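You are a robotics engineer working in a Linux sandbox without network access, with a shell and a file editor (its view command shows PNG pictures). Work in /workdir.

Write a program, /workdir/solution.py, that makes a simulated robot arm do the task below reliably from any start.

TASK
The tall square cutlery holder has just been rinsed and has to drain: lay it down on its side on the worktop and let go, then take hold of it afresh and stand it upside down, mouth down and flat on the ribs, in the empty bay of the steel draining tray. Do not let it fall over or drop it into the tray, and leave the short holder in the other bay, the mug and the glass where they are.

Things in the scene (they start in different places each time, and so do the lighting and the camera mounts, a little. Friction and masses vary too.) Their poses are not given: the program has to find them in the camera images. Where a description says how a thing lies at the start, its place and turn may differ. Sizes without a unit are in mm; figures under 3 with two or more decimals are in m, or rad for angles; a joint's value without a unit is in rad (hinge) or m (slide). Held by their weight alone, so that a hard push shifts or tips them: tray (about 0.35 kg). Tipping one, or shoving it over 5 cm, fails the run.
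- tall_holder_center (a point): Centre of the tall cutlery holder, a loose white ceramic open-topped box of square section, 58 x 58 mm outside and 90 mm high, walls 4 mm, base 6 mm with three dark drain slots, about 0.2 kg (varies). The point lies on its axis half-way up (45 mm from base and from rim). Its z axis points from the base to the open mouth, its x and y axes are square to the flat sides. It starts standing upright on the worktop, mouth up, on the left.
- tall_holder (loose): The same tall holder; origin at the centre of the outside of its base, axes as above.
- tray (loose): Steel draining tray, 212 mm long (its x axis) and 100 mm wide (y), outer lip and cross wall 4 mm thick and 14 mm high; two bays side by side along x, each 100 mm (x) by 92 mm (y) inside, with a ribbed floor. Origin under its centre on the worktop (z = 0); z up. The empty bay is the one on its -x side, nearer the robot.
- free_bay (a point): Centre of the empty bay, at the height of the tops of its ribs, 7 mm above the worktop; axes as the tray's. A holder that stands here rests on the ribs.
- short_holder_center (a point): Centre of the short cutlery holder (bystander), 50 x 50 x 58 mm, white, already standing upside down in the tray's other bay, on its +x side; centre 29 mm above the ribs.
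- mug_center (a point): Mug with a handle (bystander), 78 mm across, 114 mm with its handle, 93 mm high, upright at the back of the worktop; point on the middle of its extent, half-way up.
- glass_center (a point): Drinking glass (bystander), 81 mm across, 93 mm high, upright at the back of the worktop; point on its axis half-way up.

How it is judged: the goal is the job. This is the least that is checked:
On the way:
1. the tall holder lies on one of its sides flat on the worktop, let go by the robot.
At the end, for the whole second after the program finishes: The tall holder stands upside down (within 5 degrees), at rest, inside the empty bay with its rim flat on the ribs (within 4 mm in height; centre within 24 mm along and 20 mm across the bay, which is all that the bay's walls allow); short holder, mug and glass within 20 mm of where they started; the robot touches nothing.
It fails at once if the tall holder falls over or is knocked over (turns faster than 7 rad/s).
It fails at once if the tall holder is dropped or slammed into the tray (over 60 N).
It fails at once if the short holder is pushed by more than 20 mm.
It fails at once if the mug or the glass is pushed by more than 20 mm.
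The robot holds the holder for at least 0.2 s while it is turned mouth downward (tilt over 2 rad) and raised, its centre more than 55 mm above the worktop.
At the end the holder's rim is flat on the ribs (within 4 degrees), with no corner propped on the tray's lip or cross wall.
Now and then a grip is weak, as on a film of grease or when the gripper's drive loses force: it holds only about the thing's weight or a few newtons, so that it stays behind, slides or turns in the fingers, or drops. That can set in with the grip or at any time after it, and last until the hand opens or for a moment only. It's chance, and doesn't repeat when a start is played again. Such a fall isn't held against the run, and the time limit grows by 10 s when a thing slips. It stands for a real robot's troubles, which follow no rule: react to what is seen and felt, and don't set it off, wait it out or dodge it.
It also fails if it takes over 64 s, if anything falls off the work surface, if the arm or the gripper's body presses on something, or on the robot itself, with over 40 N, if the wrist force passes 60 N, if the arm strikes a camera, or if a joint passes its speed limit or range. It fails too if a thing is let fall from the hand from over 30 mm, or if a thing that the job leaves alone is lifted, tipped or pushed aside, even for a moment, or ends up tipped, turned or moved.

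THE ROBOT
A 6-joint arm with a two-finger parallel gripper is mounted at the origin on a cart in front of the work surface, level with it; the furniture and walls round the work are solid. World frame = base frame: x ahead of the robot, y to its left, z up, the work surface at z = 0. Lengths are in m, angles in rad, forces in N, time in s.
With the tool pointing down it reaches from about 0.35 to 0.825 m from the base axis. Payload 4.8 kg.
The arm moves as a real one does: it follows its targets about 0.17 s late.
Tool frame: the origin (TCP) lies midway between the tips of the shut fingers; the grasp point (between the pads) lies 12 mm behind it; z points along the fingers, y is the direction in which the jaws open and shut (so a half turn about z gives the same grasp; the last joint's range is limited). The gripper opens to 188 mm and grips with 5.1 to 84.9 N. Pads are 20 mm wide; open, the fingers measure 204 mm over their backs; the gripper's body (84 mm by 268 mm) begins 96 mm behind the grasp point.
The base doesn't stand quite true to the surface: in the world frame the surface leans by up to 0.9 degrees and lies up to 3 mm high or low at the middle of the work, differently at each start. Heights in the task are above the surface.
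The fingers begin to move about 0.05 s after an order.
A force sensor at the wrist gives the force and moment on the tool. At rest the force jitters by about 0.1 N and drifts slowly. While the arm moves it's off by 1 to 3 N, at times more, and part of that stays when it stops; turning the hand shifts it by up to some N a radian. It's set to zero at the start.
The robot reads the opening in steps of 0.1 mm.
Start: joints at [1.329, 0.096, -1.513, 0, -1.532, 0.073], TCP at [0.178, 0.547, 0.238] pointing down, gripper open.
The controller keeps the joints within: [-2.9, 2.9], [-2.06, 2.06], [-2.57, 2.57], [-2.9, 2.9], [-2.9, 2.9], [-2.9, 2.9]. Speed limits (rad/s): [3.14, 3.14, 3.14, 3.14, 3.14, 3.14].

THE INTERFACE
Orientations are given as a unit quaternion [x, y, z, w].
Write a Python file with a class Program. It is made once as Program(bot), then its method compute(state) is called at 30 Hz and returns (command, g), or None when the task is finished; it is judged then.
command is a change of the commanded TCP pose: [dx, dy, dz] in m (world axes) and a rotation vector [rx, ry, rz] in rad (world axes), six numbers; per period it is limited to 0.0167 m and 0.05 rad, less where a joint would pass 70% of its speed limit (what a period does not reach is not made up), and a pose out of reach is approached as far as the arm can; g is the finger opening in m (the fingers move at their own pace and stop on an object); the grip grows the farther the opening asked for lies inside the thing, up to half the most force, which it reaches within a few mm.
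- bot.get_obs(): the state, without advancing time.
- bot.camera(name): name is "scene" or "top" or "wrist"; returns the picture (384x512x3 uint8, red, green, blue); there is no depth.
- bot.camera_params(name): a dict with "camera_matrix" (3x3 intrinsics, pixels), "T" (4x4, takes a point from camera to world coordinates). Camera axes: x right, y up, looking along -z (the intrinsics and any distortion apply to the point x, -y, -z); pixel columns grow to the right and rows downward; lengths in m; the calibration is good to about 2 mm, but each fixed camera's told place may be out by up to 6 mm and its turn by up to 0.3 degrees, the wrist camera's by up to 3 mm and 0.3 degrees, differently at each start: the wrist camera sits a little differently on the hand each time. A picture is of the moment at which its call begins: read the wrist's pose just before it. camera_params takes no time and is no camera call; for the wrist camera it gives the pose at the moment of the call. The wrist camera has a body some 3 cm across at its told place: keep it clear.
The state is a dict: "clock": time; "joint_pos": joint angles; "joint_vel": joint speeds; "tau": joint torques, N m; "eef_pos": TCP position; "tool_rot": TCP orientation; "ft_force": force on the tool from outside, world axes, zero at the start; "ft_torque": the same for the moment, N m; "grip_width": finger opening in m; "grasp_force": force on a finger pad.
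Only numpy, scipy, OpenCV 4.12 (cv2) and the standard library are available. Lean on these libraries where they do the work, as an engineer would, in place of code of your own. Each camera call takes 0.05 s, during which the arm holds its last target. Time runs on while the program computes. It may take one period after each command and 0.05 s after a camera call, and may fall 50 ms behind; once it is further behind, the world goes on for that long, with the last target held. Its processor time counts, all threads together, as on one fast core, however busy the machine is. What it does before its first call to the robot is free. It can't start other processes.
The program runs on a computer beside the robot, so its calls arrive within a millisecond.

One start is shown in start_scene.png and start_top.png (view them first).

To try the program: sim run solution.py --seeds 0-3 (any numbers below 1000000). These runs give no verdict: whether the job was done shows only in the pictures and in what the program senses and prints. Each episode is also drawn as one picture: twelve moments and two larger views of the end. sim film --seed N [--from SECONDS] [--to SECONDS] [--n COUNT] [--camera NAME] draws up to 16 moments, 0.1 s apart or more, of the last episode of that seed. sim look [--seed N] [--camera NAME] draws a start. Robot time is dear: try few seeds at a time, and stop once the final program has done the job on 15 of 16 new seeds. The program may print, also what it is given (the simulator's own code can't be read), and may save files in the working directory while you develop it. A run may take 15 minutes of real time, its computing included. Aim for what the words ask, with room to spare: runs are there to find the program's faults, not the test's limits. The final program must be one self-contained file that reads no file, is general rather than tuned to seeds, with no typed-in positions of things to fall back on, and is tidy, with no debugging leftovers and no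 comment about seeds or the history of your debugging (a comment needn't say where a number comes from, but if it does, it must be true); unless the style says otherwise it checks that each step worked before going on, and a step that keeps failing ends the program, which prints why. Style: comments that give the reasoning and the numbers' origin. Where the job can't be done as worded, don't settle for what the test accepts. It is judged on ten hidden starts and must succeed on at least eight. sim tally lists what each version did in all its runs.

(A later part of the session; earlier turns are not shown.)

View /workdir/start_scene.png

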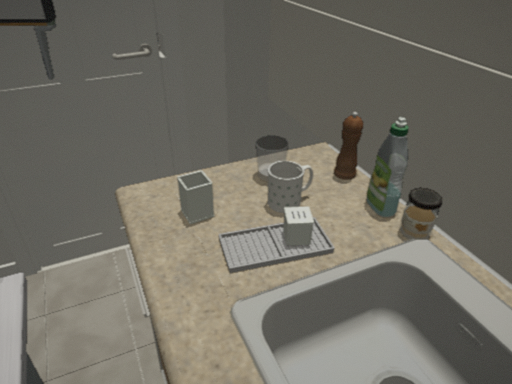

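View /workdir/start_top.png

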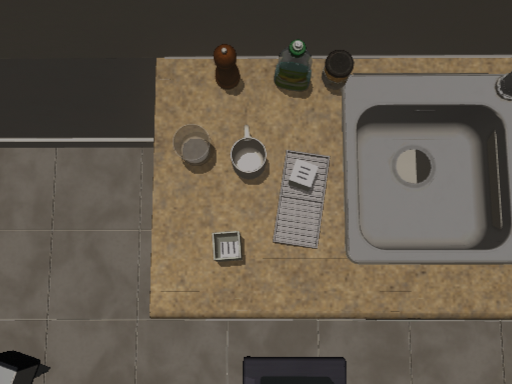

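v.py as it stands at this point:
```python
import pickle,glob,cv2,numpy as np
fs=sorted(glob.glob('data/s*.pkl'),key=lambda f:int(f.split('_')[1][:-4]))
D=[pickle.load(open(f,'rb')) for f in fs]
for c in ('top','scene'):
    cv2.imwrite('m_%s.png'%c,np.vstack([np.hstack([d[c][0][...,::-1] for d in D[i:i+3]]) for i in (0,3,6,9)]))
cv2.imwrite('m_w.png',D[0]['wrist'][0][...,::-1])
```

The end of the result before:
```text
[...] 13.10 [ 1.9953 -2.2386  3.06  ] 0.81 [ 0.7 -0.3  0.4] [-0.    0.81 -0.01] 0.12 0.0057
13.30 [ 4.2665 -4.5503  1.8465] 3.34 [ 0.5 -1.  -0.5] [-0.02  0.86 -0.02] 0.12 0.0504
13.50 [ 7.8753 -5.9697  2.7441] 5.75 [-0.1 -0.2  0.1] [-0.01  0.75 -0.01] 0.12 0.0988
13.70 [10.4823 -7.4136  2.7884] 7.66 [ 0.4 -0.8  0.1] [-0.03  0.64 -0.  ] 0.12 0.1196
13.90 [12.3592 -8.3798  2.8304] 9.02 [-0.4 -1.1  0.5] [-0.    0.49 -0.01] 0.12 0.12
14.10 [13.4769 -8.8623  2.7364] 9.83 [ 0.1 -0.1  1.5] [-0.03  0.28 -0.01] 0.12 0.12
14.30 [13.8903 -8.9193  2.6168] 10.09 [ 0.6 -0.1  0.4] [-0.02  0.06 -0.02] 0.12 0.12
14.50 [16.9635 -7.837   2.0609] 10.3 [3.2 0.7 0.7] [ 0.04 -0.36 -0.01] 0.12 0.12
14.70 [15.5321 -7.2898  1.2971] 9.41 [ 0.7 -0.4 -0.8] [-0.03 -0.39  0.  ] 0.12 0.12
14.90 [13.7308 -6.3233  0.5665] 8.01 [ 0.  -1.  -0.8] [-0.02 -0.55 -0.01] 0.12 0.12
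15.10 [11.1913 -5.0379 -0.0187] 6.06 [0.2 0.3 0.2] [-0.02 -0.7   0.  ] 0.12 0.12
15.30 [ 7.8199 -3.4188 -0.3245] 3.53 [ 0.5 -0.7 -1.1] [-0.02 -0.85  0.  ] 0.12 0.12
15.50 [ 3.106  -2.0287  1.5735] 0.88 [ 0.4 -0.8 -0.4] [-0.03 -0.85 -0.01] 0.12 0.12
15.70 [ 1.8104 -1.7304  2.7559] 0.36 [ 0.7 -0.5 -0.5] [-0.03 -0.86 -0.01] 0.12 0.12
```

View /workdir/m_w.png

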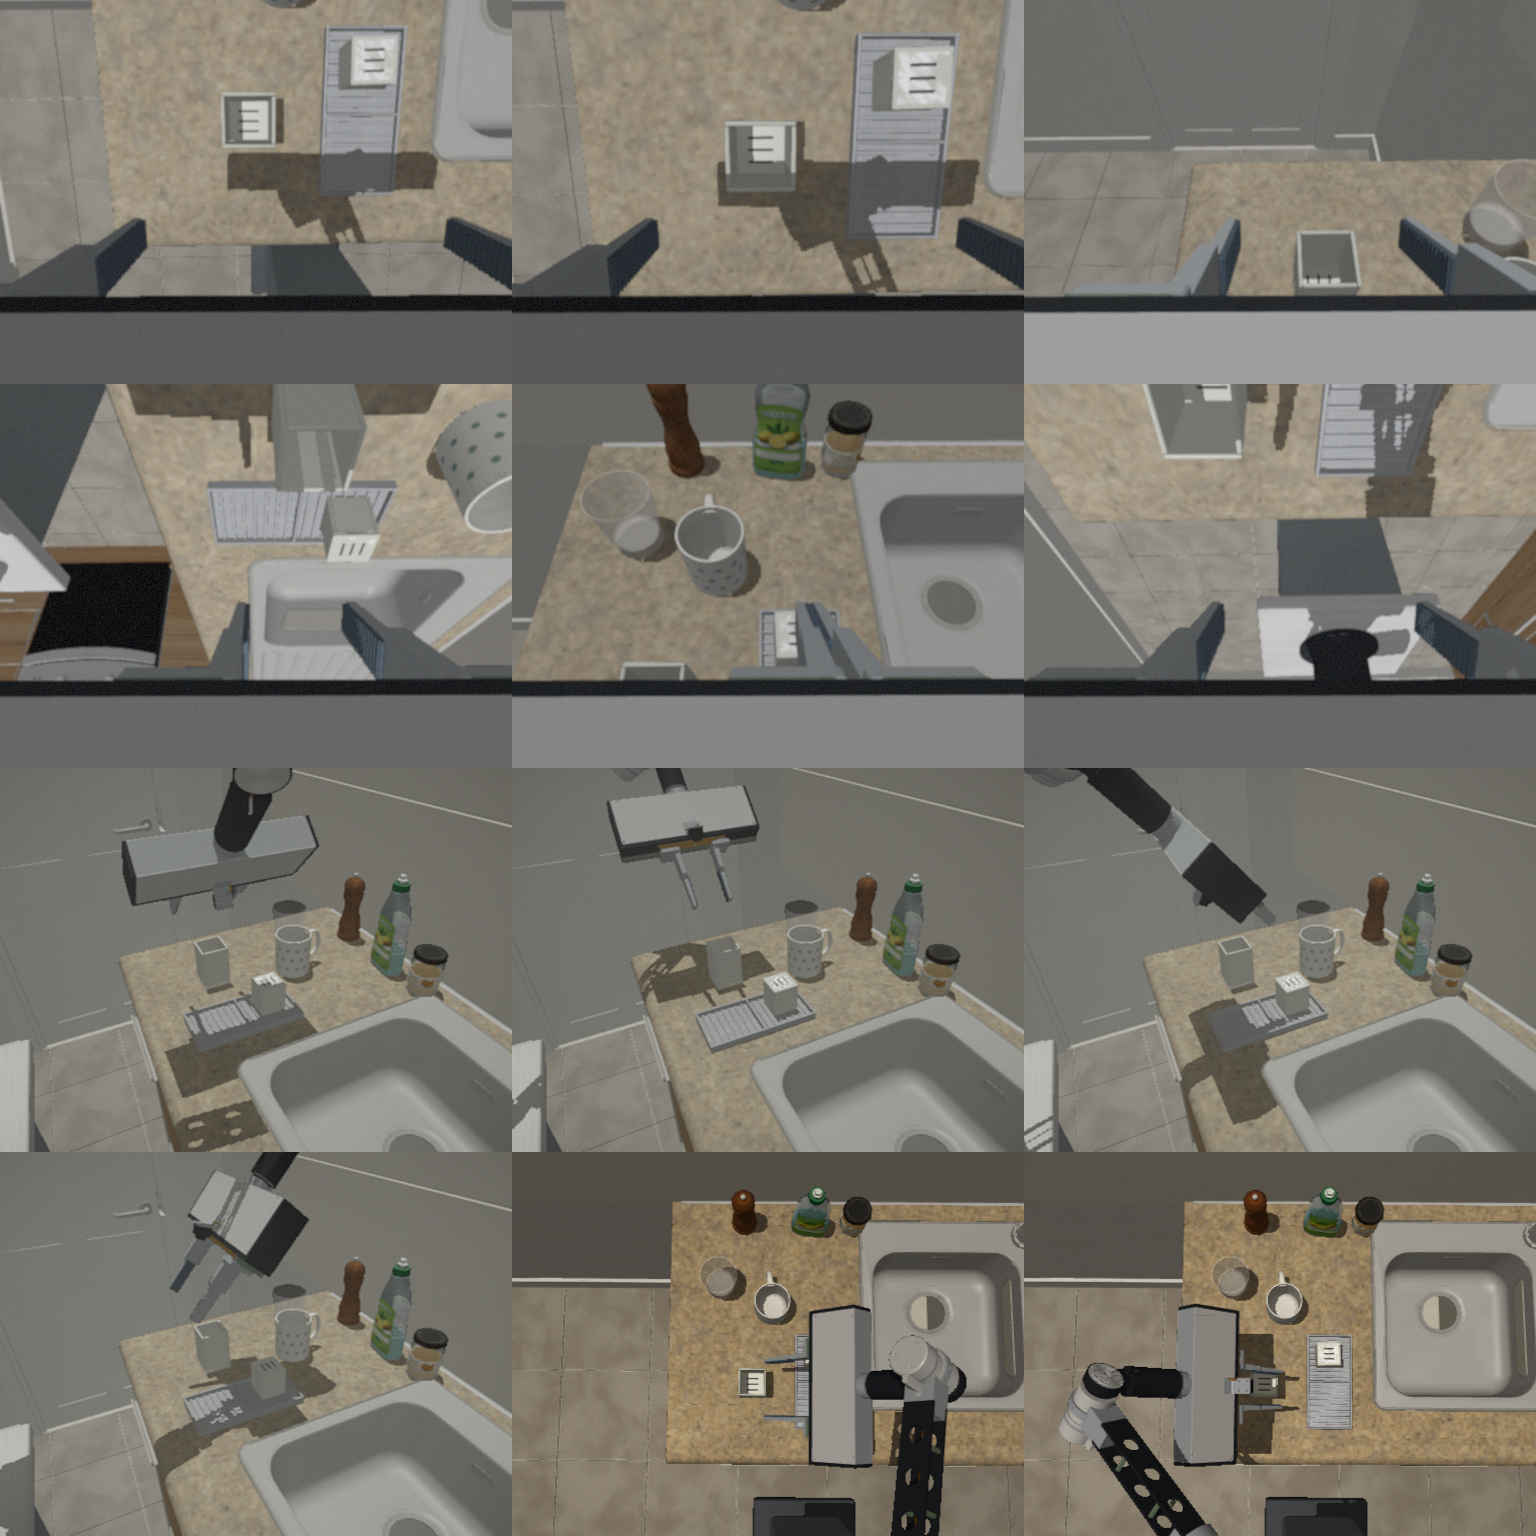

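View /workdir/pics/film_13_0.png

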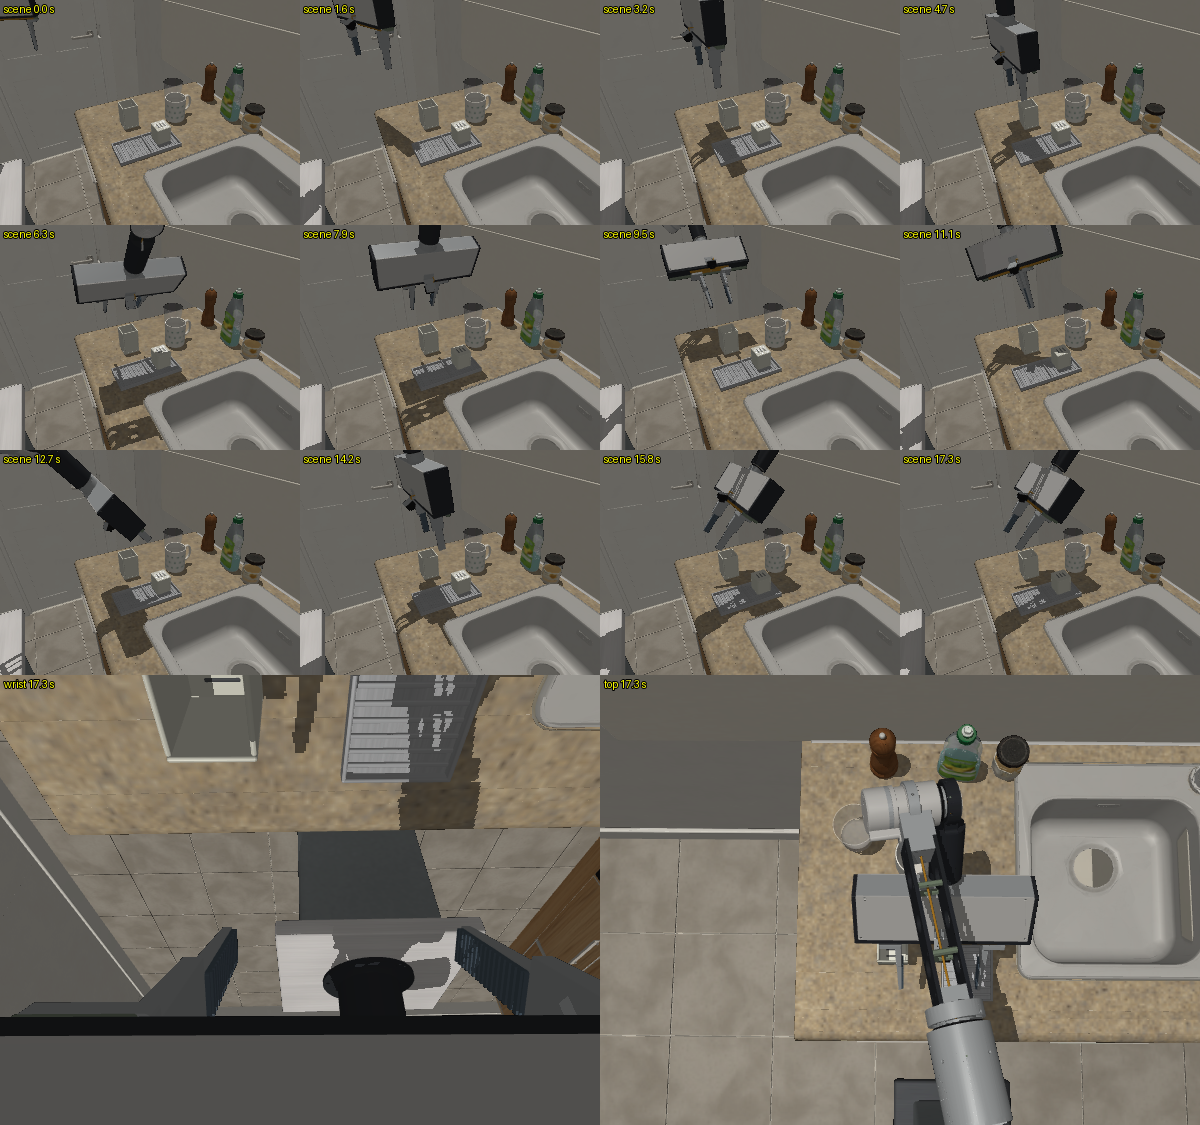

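```bash
cd /workdir; cat > kin.py <<'E'
import pickle,glob,numpy as np
from scipy.spatial.transform import Rotation as R
from scipy.optimize import least_squares
np.set_printoptions(precision=4,suppress=True,linewidth=200)
log,pics=pickle.load(open(glob.glob('d2/k*')[0],'rb'))
Q=np.array([l[0]['joint_pos'] for l in log]);P=np.array([l[0]['eef_pos'] for l in log]);RR=R.from_quat([l[0]['tool_rot'] for l in log])
import itertools
E=np.eye(3)
best=[]
for a4 in (0,2):
  for s in itertools.product((1,-1),repeat=5):
    ax=[E[2],s[0]*E[1],s[1]*E[1],s[2]*E[a4],s[3]*E[1],s[4]*E[a4]]
    r=R.identity(len(Q)); Rs=[]
    for i in range(6):
        r=r*R.from_rotvec(Q[:,i:i+1]*ax[i]); Rs.append(r)
    d=r.inv()*RR; m=d.mean(); best.append(((d*m.inv()).magnitude().mean(),a4,s,m.as_matrix(),Rs))
best.sort(key=lambda b:b[0])
for b in best[:3]: print(b[:4])
Rs=best[0][4]
A=np.concatenate([np.tile(E,(len(Q),1,1))]+[r.as_matrix() for r in Rs],axis=2).reshape(-1,21)
x,*_=np.linalg.lstsq(A,P.ravel(),rcond=1e-4); print(x.reshape(7,3)); print(np.abs(A@x-P.ravel()).max(),np.std(A@x-P.ravel()))
E
python3 kin.py
```

```text
(np.float64(4.932256103643045e-16), 2, (1, -1, 1, -1, 1), array([[-1., -0., -0.],
       [ 0., -1.,  0.],
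       [-0.,  0.,  1.]]))
(np.float64(0.2525757576666523), 2, (-1, 1, -1, -1, -1), array([[ 0.9791, -0.0023, -0.2031],
       [ 0.0137, -0.9969,  0.0773],
       [-0.2027, -0.0785, -0.9761]]))
(np.float64(0.26310672151543124), 2, (1, 1, -1, 1, 1), array([[-0.9925,  0.0047,  0.1225],
       [ 0.0006, -0.9991,  0.0427],
       [ 0.1226,  0.0424,  0.9916]]))
[[ 0.      0.      0.1219]
 [-0.      0.0036  0.1219]
 [-0.      0.0036  0.3863]
 [ 0.      0.0036  0.2684]
 [-0.     -0.0263  0.2684]
 [-0.     -0.0263  0.1846]
 [-0.     -0.      0.1846]]
1.4988010832439613e-15 8.377978123054319e-16
```

```bash
cd /workdir; cat >> kin.py <<'E'
np.set_printoptions(precision=6); print(x.reshape(7,3))
E
python3 kin.py | tail -7; cat > v.py <<'E'
import pickle,glob,cv2,numpy as np
fs=sorted(glob.glob('data/s*.pkl'),key=lambda f:int(f.split('_')[1][:-4]))
D=[pickle.load(open(f,'rb')) for f in fs]
def ortho(im,pr,z=0):
    X,Y=np.meshgrid(np.arange(.95,.3,-.002),np.arange(.42,-.12,-.002),indexing='ij')
    P=np.stack([X,Y,X*0+z],-1); c=(P-pr['T'][:3,3])@pr['T'][:3,:3]; K=pr['camera_matrix']
    u=K[0,0]*c[...,0]/-c[...,2]+K[0,2]; v=K[1,1]*c[...,1]/c[...,2]+K[1,2]
    return cv2.remap(im,u.astype('f4'),v.astype('f4'),1)
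L=[]
for d in D:
    im=ortho(*d['top']); f=cv2.GaussianBlur(im.astype('f4'),(0,0),.7); C=(f[...,0]-f[...,2])/f.sum(-1)
    print(np.percentile(C,[5,20,50,70,90]).round(3))
    L.append(np.hstack([im[...,::-1],cv2.cvtColor(np.clip((C+.05)*800,0,255).astype('u1'),cv2.COLOR_GRAY2BGR)]))
cv2.imwrite('m_top.png',np.vstack([np.hstack(L[i:i+3]) for i in (0,3,6,9)]))
log,pics=pickle.load(open(glob.glob('d2/k*')[0],'rb'))
W=[p for p in pics if p[0]=='wrist'][1:]
L=[]
for im in (W[1][1],W[3][1],D[5]['scene'][0]):
    f=cv2.GaussianBlur(im.astype('f4'),(0,0),.7); C=(f[...,0]-f[...,2])/f.sum(-1)
    L.append(np.hstack([im[...,::-1],cv2.cvtColor(np.clip((C+.05)*1000,0,255).astype('u1'),cv2.COLOR_GRAY2BGR)])[:300])
cv2.imwrite('m_w.png',cv2.resize(np.vstack(L),None,fx=1.6,fy=1.6))
E
python3 v.py
```

View /workdir/m_top.png

View /workdir/m_w.png

```text
[[ 0.        0.        0.121945]
 [-0.        0.003587  0.121945]
 [-0.        0.003587  0.3863  ]
 [ 0.        0.003587  0.268355]
 [-0.       -0.026325  0.268355]
 [-0.       -0.026325  0.184585]
 [-0.       -0.        0.184585]]
[0.01  0.063 0.144 0.153 0.161]
[0.03  0.076 0.173 0.182 0.191]
[0.025 0.066 0.152 0.161 0.17 ]
[0.001 0.046 0.141 0.151 0.16 ]
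[0.014 0.056 0.138 0.148 0.156]
[-0.005  0.041  0.161  0.172  0.182]
[0.015 0.059 0.135 0.144 0.152]
[0.015 0.057 0.146 0.156 0.164]
[-0.015  0.031  0.173  0.187  0.198]
[0.008 0.058 0.147 0.157 0.165]
[0.004 0.061 0.154 0.163 0.171]
[0.012 0.056 0.144 0.153 0.162]
```

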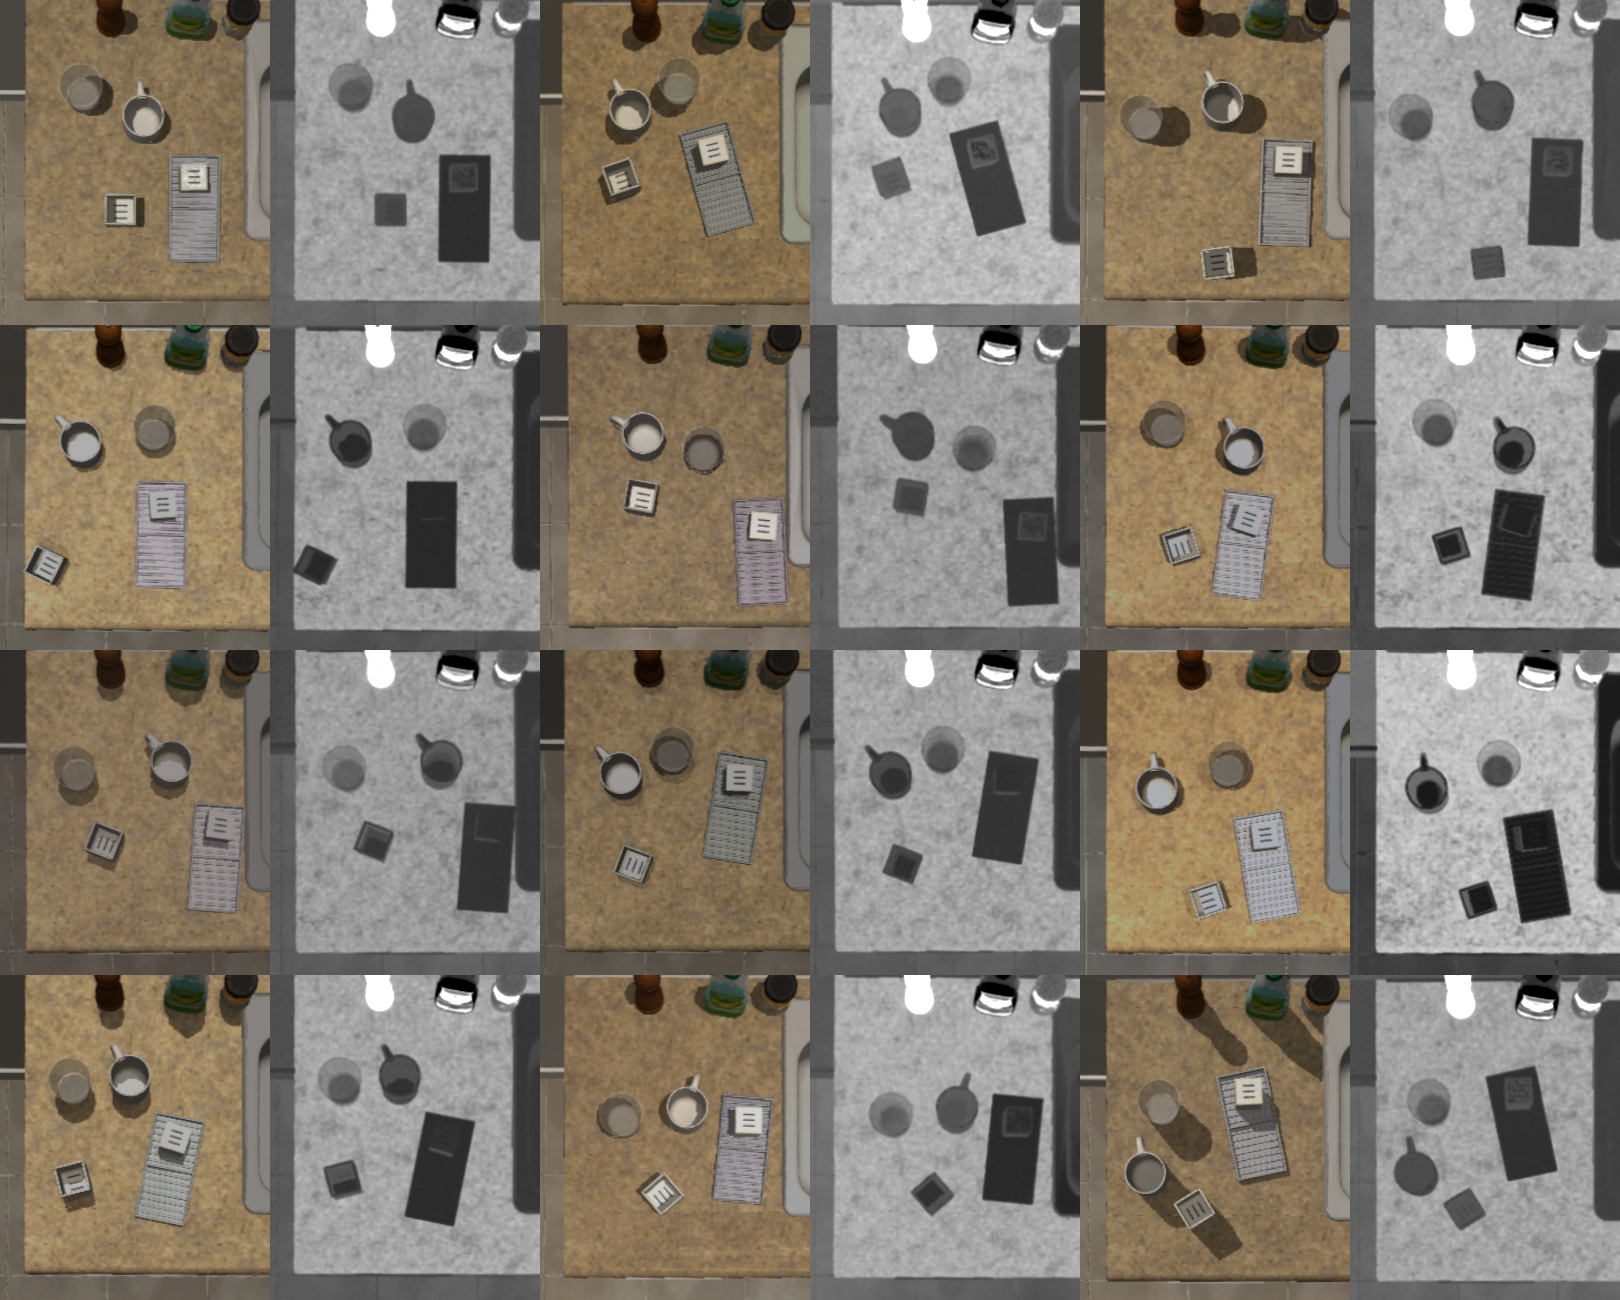

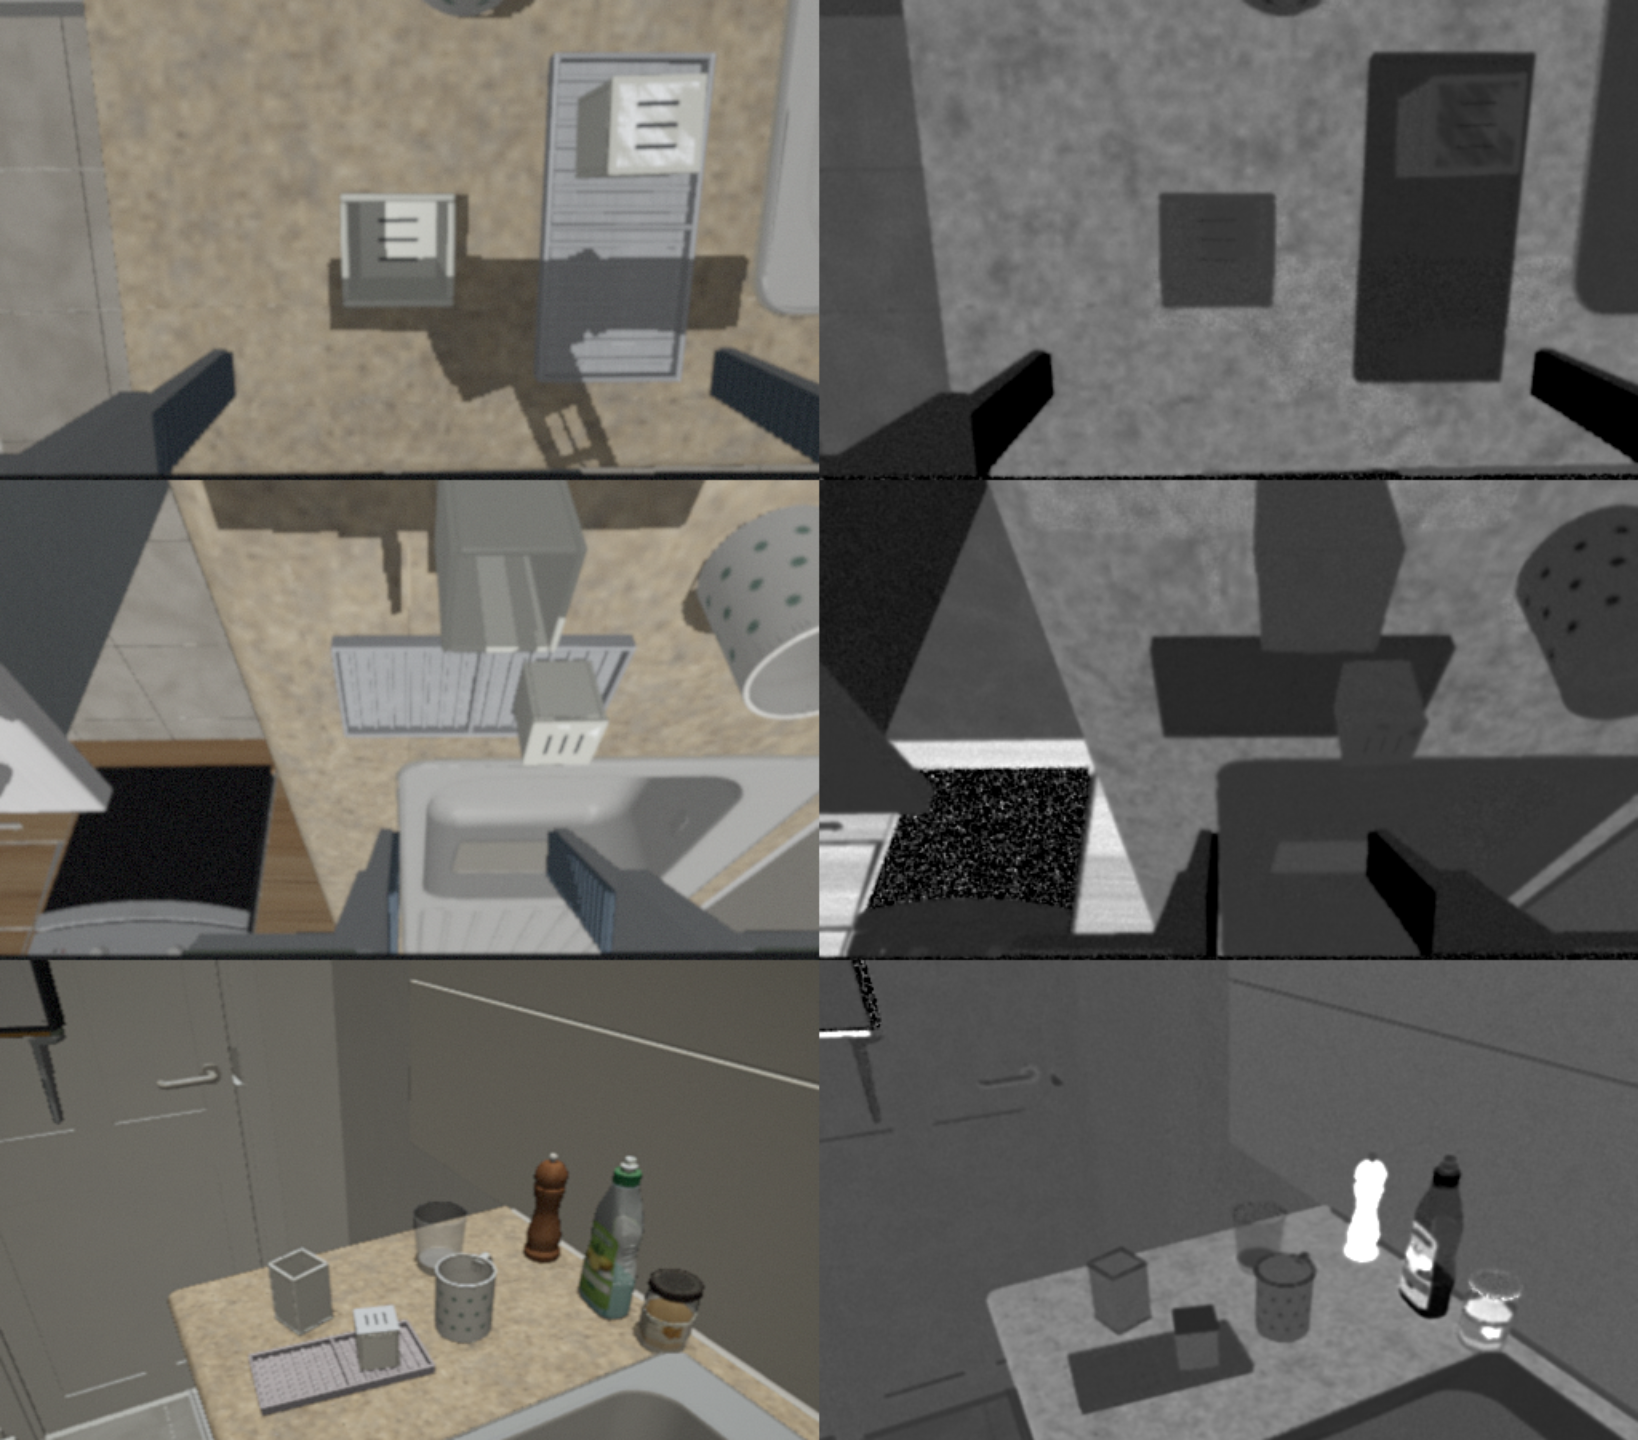

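```bash
cd /workdir; mkdir -p src; cat > src/a_head.py <<'E'
"""Turn the tall cutlery holder over in two grasps and stand it in the draining tray.

The hand cannot point upward at the worktop, so each grasp gives a quarter turn: the
holder is taken with the hand leaning about 45 degrees one way and put down with it
leaning 45 degrees the other way. The program is one loop:

    look at the holder -> plan one move -> pick, carry, set down by touch, let go

It ends when the holder is seen standing in the bay. As every round starts from what is
seen, the same loop also recovers from a slip. Poses are 4x4 matrices, units m, rad, N, s.
"""
import cv2
import numpy as np
from scipy.optimize import differential_evolution
from scipy.spatial.transform import Rotation

cv2.setNumThreads(1)    # all threads are charged to one core, so more would gain nothing

# ---- Sizes from the task description ----
HOLDER = np.array([0.058, 0.058, 0.090])
HOLDER_WALL = 0.004
TRAY = np.array([0.212, 0.100, 0.014])
BAY = np.array([0.100, 0.092])
BAY_X = 0.052           # bay centres from the tray's: half a bay plus half the cross wall
RIB_TOP = 0.007
SHORT_TOP = RIB_TOP + 0.058
CUP_TOP = 0.093         # mug and glass
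PAD_DEPTH = 0.012       # the "hand" frame used here is the tool frame moved back to the pads
MAX_OPENING = 0.188
PERIOD = 1 / 30
LAG = 0.17


class Failure(Exception):
    """The job cannot go on; the message says why."""


class Slip(Exception):
    """The holder has left the fingers."""


def pose(position=(0, 0, 0), yaw=0.0, pitch=0.0, roll=0.0):
    """Pose(s) with rotation Rz(yaw) Ry(pitch) Rx(roll); the arguments broadcast."""
    position = np.asarray(position, float)
    *angles, _ = np.broadcast_arrays(yaw, pitch, roll, position[..., 0])
    angles = np.stack(angles, -1)
    out = np.zeros(angles.shape[:-1] + (4, 4))
    rotations = Rotation.from_euler("ZYX", angles.reshape(-1, 3)).as_matrix()
    out[..., :3, :3] = rotations.reshape(angles.shape + (3,))
    out[..., :3, 3] = position
    out[..., 3, 3] = 1
    return out


def apply(poses, points):
    """Points (M, 3) carried by pose(s) (..., 4, 4), as (..., M, 3)."""
    return points @ np.swapaxes(poses[..., :3, :3], -1, -2) + poses[..., None, :3, 3]


def at_height(frame, z):
    out = frame.copy()
    out[2, 3] = z
    return out


def turn_between(a, b):
    """World rotation vector that takes pose a's orientation to pose b's."""
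    return Rotation.from_matrix(b[:3, :3] @ a[:3, :3].T).as_rotvec()


def sample(image, u, v):
    """Bilinear look-up at the 2-D arrays of columns u and rows v."""
    return cv2.remap(image, u.astype(np.float32), v.astype(np.float32), cv2.INTER_LINEAR,
                     borderMode=cv2.BORDER_REPLICATE)


E
cat > src/b_vision.py <<'E'
# ======================================== Vision ========================================

class BoxModel:
    """Points along the edges of a box centred on its origin, for matching to pictures.

    Each point has its edge's direction and the normals of the two faces that meet there:
    with one face towards the camera it is on the outline, with both it is an inner edge.
    """

    def __init__(self, size, spacing, wall=None):
        half, axes, rows = size / 2, np.eye(3), []

        def add_edge(middle, along, length, normal_a, normal_b):
            count = max(2, round(length / spacing))
            for t in (np.arange(count) + 0.5) / count - 0.5:
                rows.append((middle + along * t * length, along * length / count, normal_a, normal_b))

        for i, j, k in ((0, 1, 2), (1, 2, 0), (2, 0, 1)):
            for a in (axes[j], -axes[j]):
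                for b in (axes[k], -axes[k]):
                    add_edge((a + b) * half, axes[i], size[i], a, b)
        if wall:    # the inner edge of the rim, which tells the mouth from the base
            for i, j in ((0, 1), (1, 0)):
                for a in (axes[j], -axes[j]):
                    add_edge(a * (half - wall) + axes[2] * half, axes[i], size[i] - 2 * wall,
                             axes[2], axes[2])
        self.points, self.steps, self.normal_a, self.normal_b = np.array(rows).transpose(1, 0, 2)
        self.corners = half * np.array(np.meshgrid(*[(-1, 1)] * 3)).reshape(3, -1).T


HOLDER_MODEL = BoxModel(HOLDER, 0.008, HOLDER_WALL)
TRAY_MODEL = BoxModel(TRAY, 0.012)


class View:
    """One picture with its camera, prepared for matching box models."""

    def __init__(self, image, params, rows=None):
        self.matrix = np.array(params["camera_matrix"])
        self.frame = np.array(params["T"])
        self.rows = rows or image.shape[0]      # rows below this are hidden by the hand
        smooth = cv2.GaussianBlur(image.astype(np.float32), (0, 0), 0.7)
        total = smooth.sum(axis=2) + 10         # the 10 calms the noise of black pixels
        # The worktop is tan and the things on it are white or grey. This ratio differs by
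        # about 0.07 to 0.12 between them and does not change in a shadow.
        self.warmth = (smooth[..., 0] - smooth[..., 2]) / total
        # Brightness edges as doubled-angle vectors, so that their sign does not matter. The
        # length saturates, so that a faint edge counts nearly as much as a shadow's.
        gx, gy = (cv2.Sobel(np.log(total), cv2.CV_32F, *d, scale=1 / 8) for d in ((1, 0), (0, 1)))
        size = np.hypot(gx, gy) + 1e-6
        self.edges = np.dstack([gx * gx - gy * gy, 2 * gx * gy]) / (size * (size + 0.02))[..., None]

    def project(self, points):
        local = (points - self.frame[:3, 3]) @ self.frame[:3, :3]
        depth = -local[..., 2]
        return (self.matrix[0, 2] + self.matrix[0, 0] * local[..., 0] / depth,
                self.matrix[1, 2] - self.matrix[1, 1] * local[..., 1] / depth)

    def match(self, model, poses, reach=1.5):
        """How well the model explains the picture at each pose: 0 for chance, up to 2.

        Along the outline the colour `reach` pixels outside is compared with that inside
        (a longer reach tolerates a rougher pose); along all edges in sight the picture
        should have a brightness edge of the same direction.
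        """
        eye = np.einsum("ni,nij->nj", self.frame[:3, 3] - poses[:, :3, 3], poses[:, :3, :3])
        front_a, front_b = (eye @ n.T > (n * model.points).sum(1) for n in (model.normal_a, model.normal_b))
        u, v = self.project(apply(poses, model.points))
        u_next, v_next = self.project(apply(poses, model.points + model.steps))
        length = np.hypot(u_next - u, v_next - v) + 1e-9
        u_mid, v_mid = self.project(poses[:, None, :3, 3])
        nu, nv = (v_next - v) / length, (u - u_next) / length
        outward = np.sign(nu * (u - u_mid) + nv * (v - v_mid)) * reach
        seen = (u > 1) & (u < self.warmth.shape[1] - 2) & (v > 1) & (v < self.rows - 2)

        step = (sample(self.warmth, u + outward * nu, v + outward * nv)
                - sample(self.warmth, u - outward * nu, v - outward * nv))
        colour = np.maximum(np.tanh(step / 0.05), -0.1)
        edges = sample(self.edges, u, v)
        brightness = edges[..., 0] * (nu * nu - nv * nv) + edges[..., 1] * 2 * nu * nv

        def mean(values, where):
            # Edges out of the picture count a little, so that hiding them does not pay.
            weight = length * where
            return (values * weight * seen).sum(1) / (weight * np.where(seen, 1, 0.3)).sum(1)

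        return mean(colour, front_a ^ front_b) + mean(brightness, front_a | front_b)


def refine(views, model, start, shift, turn, reach=1.5):
    """Best (pose, match) within +-shift and +-turn of start, both along the world's axes."""
    limits = np.r_[shift, turn]
    free = np.flatnonzero(limits)

    def poses_for(x):
        change = np.zeros((x.shape[1], 6))
        change[:, free] = x.T
        poses = np.tile(start, (len(change), 1, 1))
        poses[:, :3, :3] = Rotation.from_rotvec(change[:, 3:]).as_matrix() @ start[:3, :3]
        poses[:, :3, 3] += change[:, :3]
        return poses

    def cost(x):
        poses = poses_for(x)
        return -np.mean([view.match(model, poses, reach) for view in views], axis=0)

    found = differential_evolution(cost, [(-b, b) for b in limits[free]], x0=np.zeros(len(free)),
                                   popsize=12, maxiter=8 * len(free), tol=0.003, rng=0,
                                   vectorized=True, updating="deferred", polish=False)
    return poses_for(found.x[:, None])[0], -found.fun


def best_of(views, model, poses, reach):
    """The pose among many that matches best."""
    batches = np.array_split(poses, len(poses) // 500 + 1)
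    scores = np.concatenate([sum(view.match(model, b, reach) for view in views) for b in batches])
    return poses[np.argmax(scores)]


# Plan-view grid over all that the arm can reach in front of it; rows run along x.
CELL = 0.003
GRID_ORIGIN = np.array([0.20, -0.35])
GRID = np.stack(np.meshgrid(np.arange(280), np.arange(300), indexing="ij"), -1) * CELL + GRID_ORIGIN


def plan_view(view, image, z):
    """An image of this view resampled onto the grid, true to scale at height z."""
    return sample(image, *view.project(np.dstack([GRID, np.full(GRID.shape[:2], z)])))


def distance_from(mask):
    return cv2.distanceTransform((~mask).astype(np.uint8), cv2.DIST_L2, cv2.DIST_MASK_PRECISE) * CELL


def hull_mask(shape, columns, rows):
    hull = cv2.convexHull(np.round(np.column_stack([columns, rows])).astype(np.int32))
    return cv2.fillConvexPoly(np.zeros(shape, np.uint8), hull, 1) > 0


def footprint(points):
    """Grid mask of the convex hull of world points."""
    cells = (points[:, :2] - GRID_ORIGIN) / CELL
    return hull_mask(GRID.shape[:2], cells[:, 1], cells[:, 0])


def find_worktop(top):
    """Masks in the top picture: bare worktop, and the worktop's whole outline."""
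    warmth = cv2.GaussianBlur(top.warmth, (0, 0), 1.2)
    on_grid = plan_view(top, warmth, 0.0)
    # The worktop is the warmest large surface and fills well over a fifth of the grid.
    level = np.median(on_grid[on_grid > np.percentile(on_grid, 80) - 0.02])
    # Its mottling stays within about 0.02 of that level; the glass lies about 0.04 below.
    tan = (warmth > level - 0.025) & (warmth < level + 0.05)
    _, labels, stats, _ = cv2.connectedComponentsWithStats(tan.astype(np.uint8), connectivity=4)
    rows, columns = np.nonzero(labels == 1 + np.argmax(stats[1:, cv2.CC_STAT_AREA]))
    outline = hull_mask(tan.shape, columns, rows)
    specks_closed = cv2.morphologyEx(tan.astype(np.uint8), cv2.MORPH_CLOSE, np.ones((4, 4), np.uint8))
    return (specks_closed > 0) & outline, outline


def find_from_above(top, model, yaws):
    """(pose, match) of a box standing on the worktop, searched for over the whole top picture."""
    bare, outline = find_worktop(top)
    half = model.corners.max(axis=0)
    covered = plan_view(top, (outline & ~bare).astype(np.uint8), half[2]) > 0
    # Its centre lies about half its width inside a covered patch; the sink is far wider.
    depth = distance_from(~covered)
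    spots = GRID[::2, ::2][((depth > 0.7 * half[1]) & (depth < half[1] + 0.02))[::2, ::2]]
    if not len(spots):
        raise Failure("nothing of the right size is to be seen on the worktop")
    spots = np.column_stack([spots, np.full(len(spots), half[2])])
    rough = best_of([top], model, pose(spots[:, None], yaws).reshape(-1, 4, 4), reach=2.5)
    return refine([top], model, rough, (0.008, 0.008, 0), (0, 0, 0.15))


E
cat > t1.py <<'E'
import pickle,glob,time
exec(open('src/a_head.py').read()+open('src/b_vision.py').read())
fs=sorted(glob.glob('data/s*.pkl'),key=lambda f:int(f.split('_')[1][:-4]))
L=[]
def draw(im,v,m,P,col,s):
    u,w=v.project(apply(P,m.points))
    for a,b in zip(u,w): cv2.circle(im,(int(round((a+.5)*s-.5)),int(round((b+.5)*s-.5))),1,col,-1)
for f in fs:
    d=pickle.load(open(f,'rb')); t=time.process_time()
    v=View(*d['top'])
    H,s=find_from_above(v,HOLDER_MODEL,np.radians(np.arange(-45,45,10)));t1=time.process_time()
    T,s2=find_from_above(v,TRAY_MODEL,np.radians(np.arange(-45,46,6)))
    print(H[:3,3].round(3),round(s,2),T[:3,3].round(3),round(s2,2),round(t1-t,2),round(time.process_time()-t1,2))
    im=d['top'][0][...,::-1].copy(); b,o=find_worktop(v); im[o&~b,0]=160
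    im=cv2.resize(im,None,fx=2,fy=2)
    draw(im,v,HOLDER_MODEL,H,(0,0,255),2);draw(im,v,TRAY_MODEL,T,(0,255,0),2)
    L.append(im[60:660,260:760])
cv2.imwrite('m_top.png',np.vstack([np.hstack(L[i:i+4]) for i in (0,4,8)]))
E
python3 t1.py
```

View /workdir/m_top.png

```text
[0.527 0.178 0.045] 1.72 [0.53  0.033 0.007] 1.57 0.41 0.48
[0.589 0.253 0.045] 1.65 [0.59  0.069 0.007] 1.67 0.57 0.45
[0.426 0.145 0.045] 1.65 [0.563 0.01  0.007] 1.66 0.39 0.47
[0.471 0.321 0.045] 1.58 [0.528 0.097 0.007] 1.28 0.44 0.47
[0.598 0.215 0.045] 1.59 [ 0.495 -0.021  0.007] 1.35 0.36 0.46
[0.504 0.213 0.045] 1.64 [0.507 0.094 0.007] 1.34 0.41 0.49
[0.561 0.209 0.045] 1.58 [ 0.533 -0.012  0.007] 1.41 0.47 0.49
[0.519 0.23  0.045] 1.58 [0.632 0.033 0.007] 1.53 0.44 0.46
[0.449 0.166 0.045] 1.52 [0.518 0.047 0.007] 1.35 0.42 0.51
[0.535 0.27  0.045] 1.54 [0.563 0.083 0.007] 1.34 0.42 0.54
[0.51  0.174 0.045] 1.71 [0.599 0.019 0.007] 1.46 0.55 0.51
[0.48  0.191 0.045] 1.77 [0.653 0.079 0.007] 1.6 0.59 0.54
```

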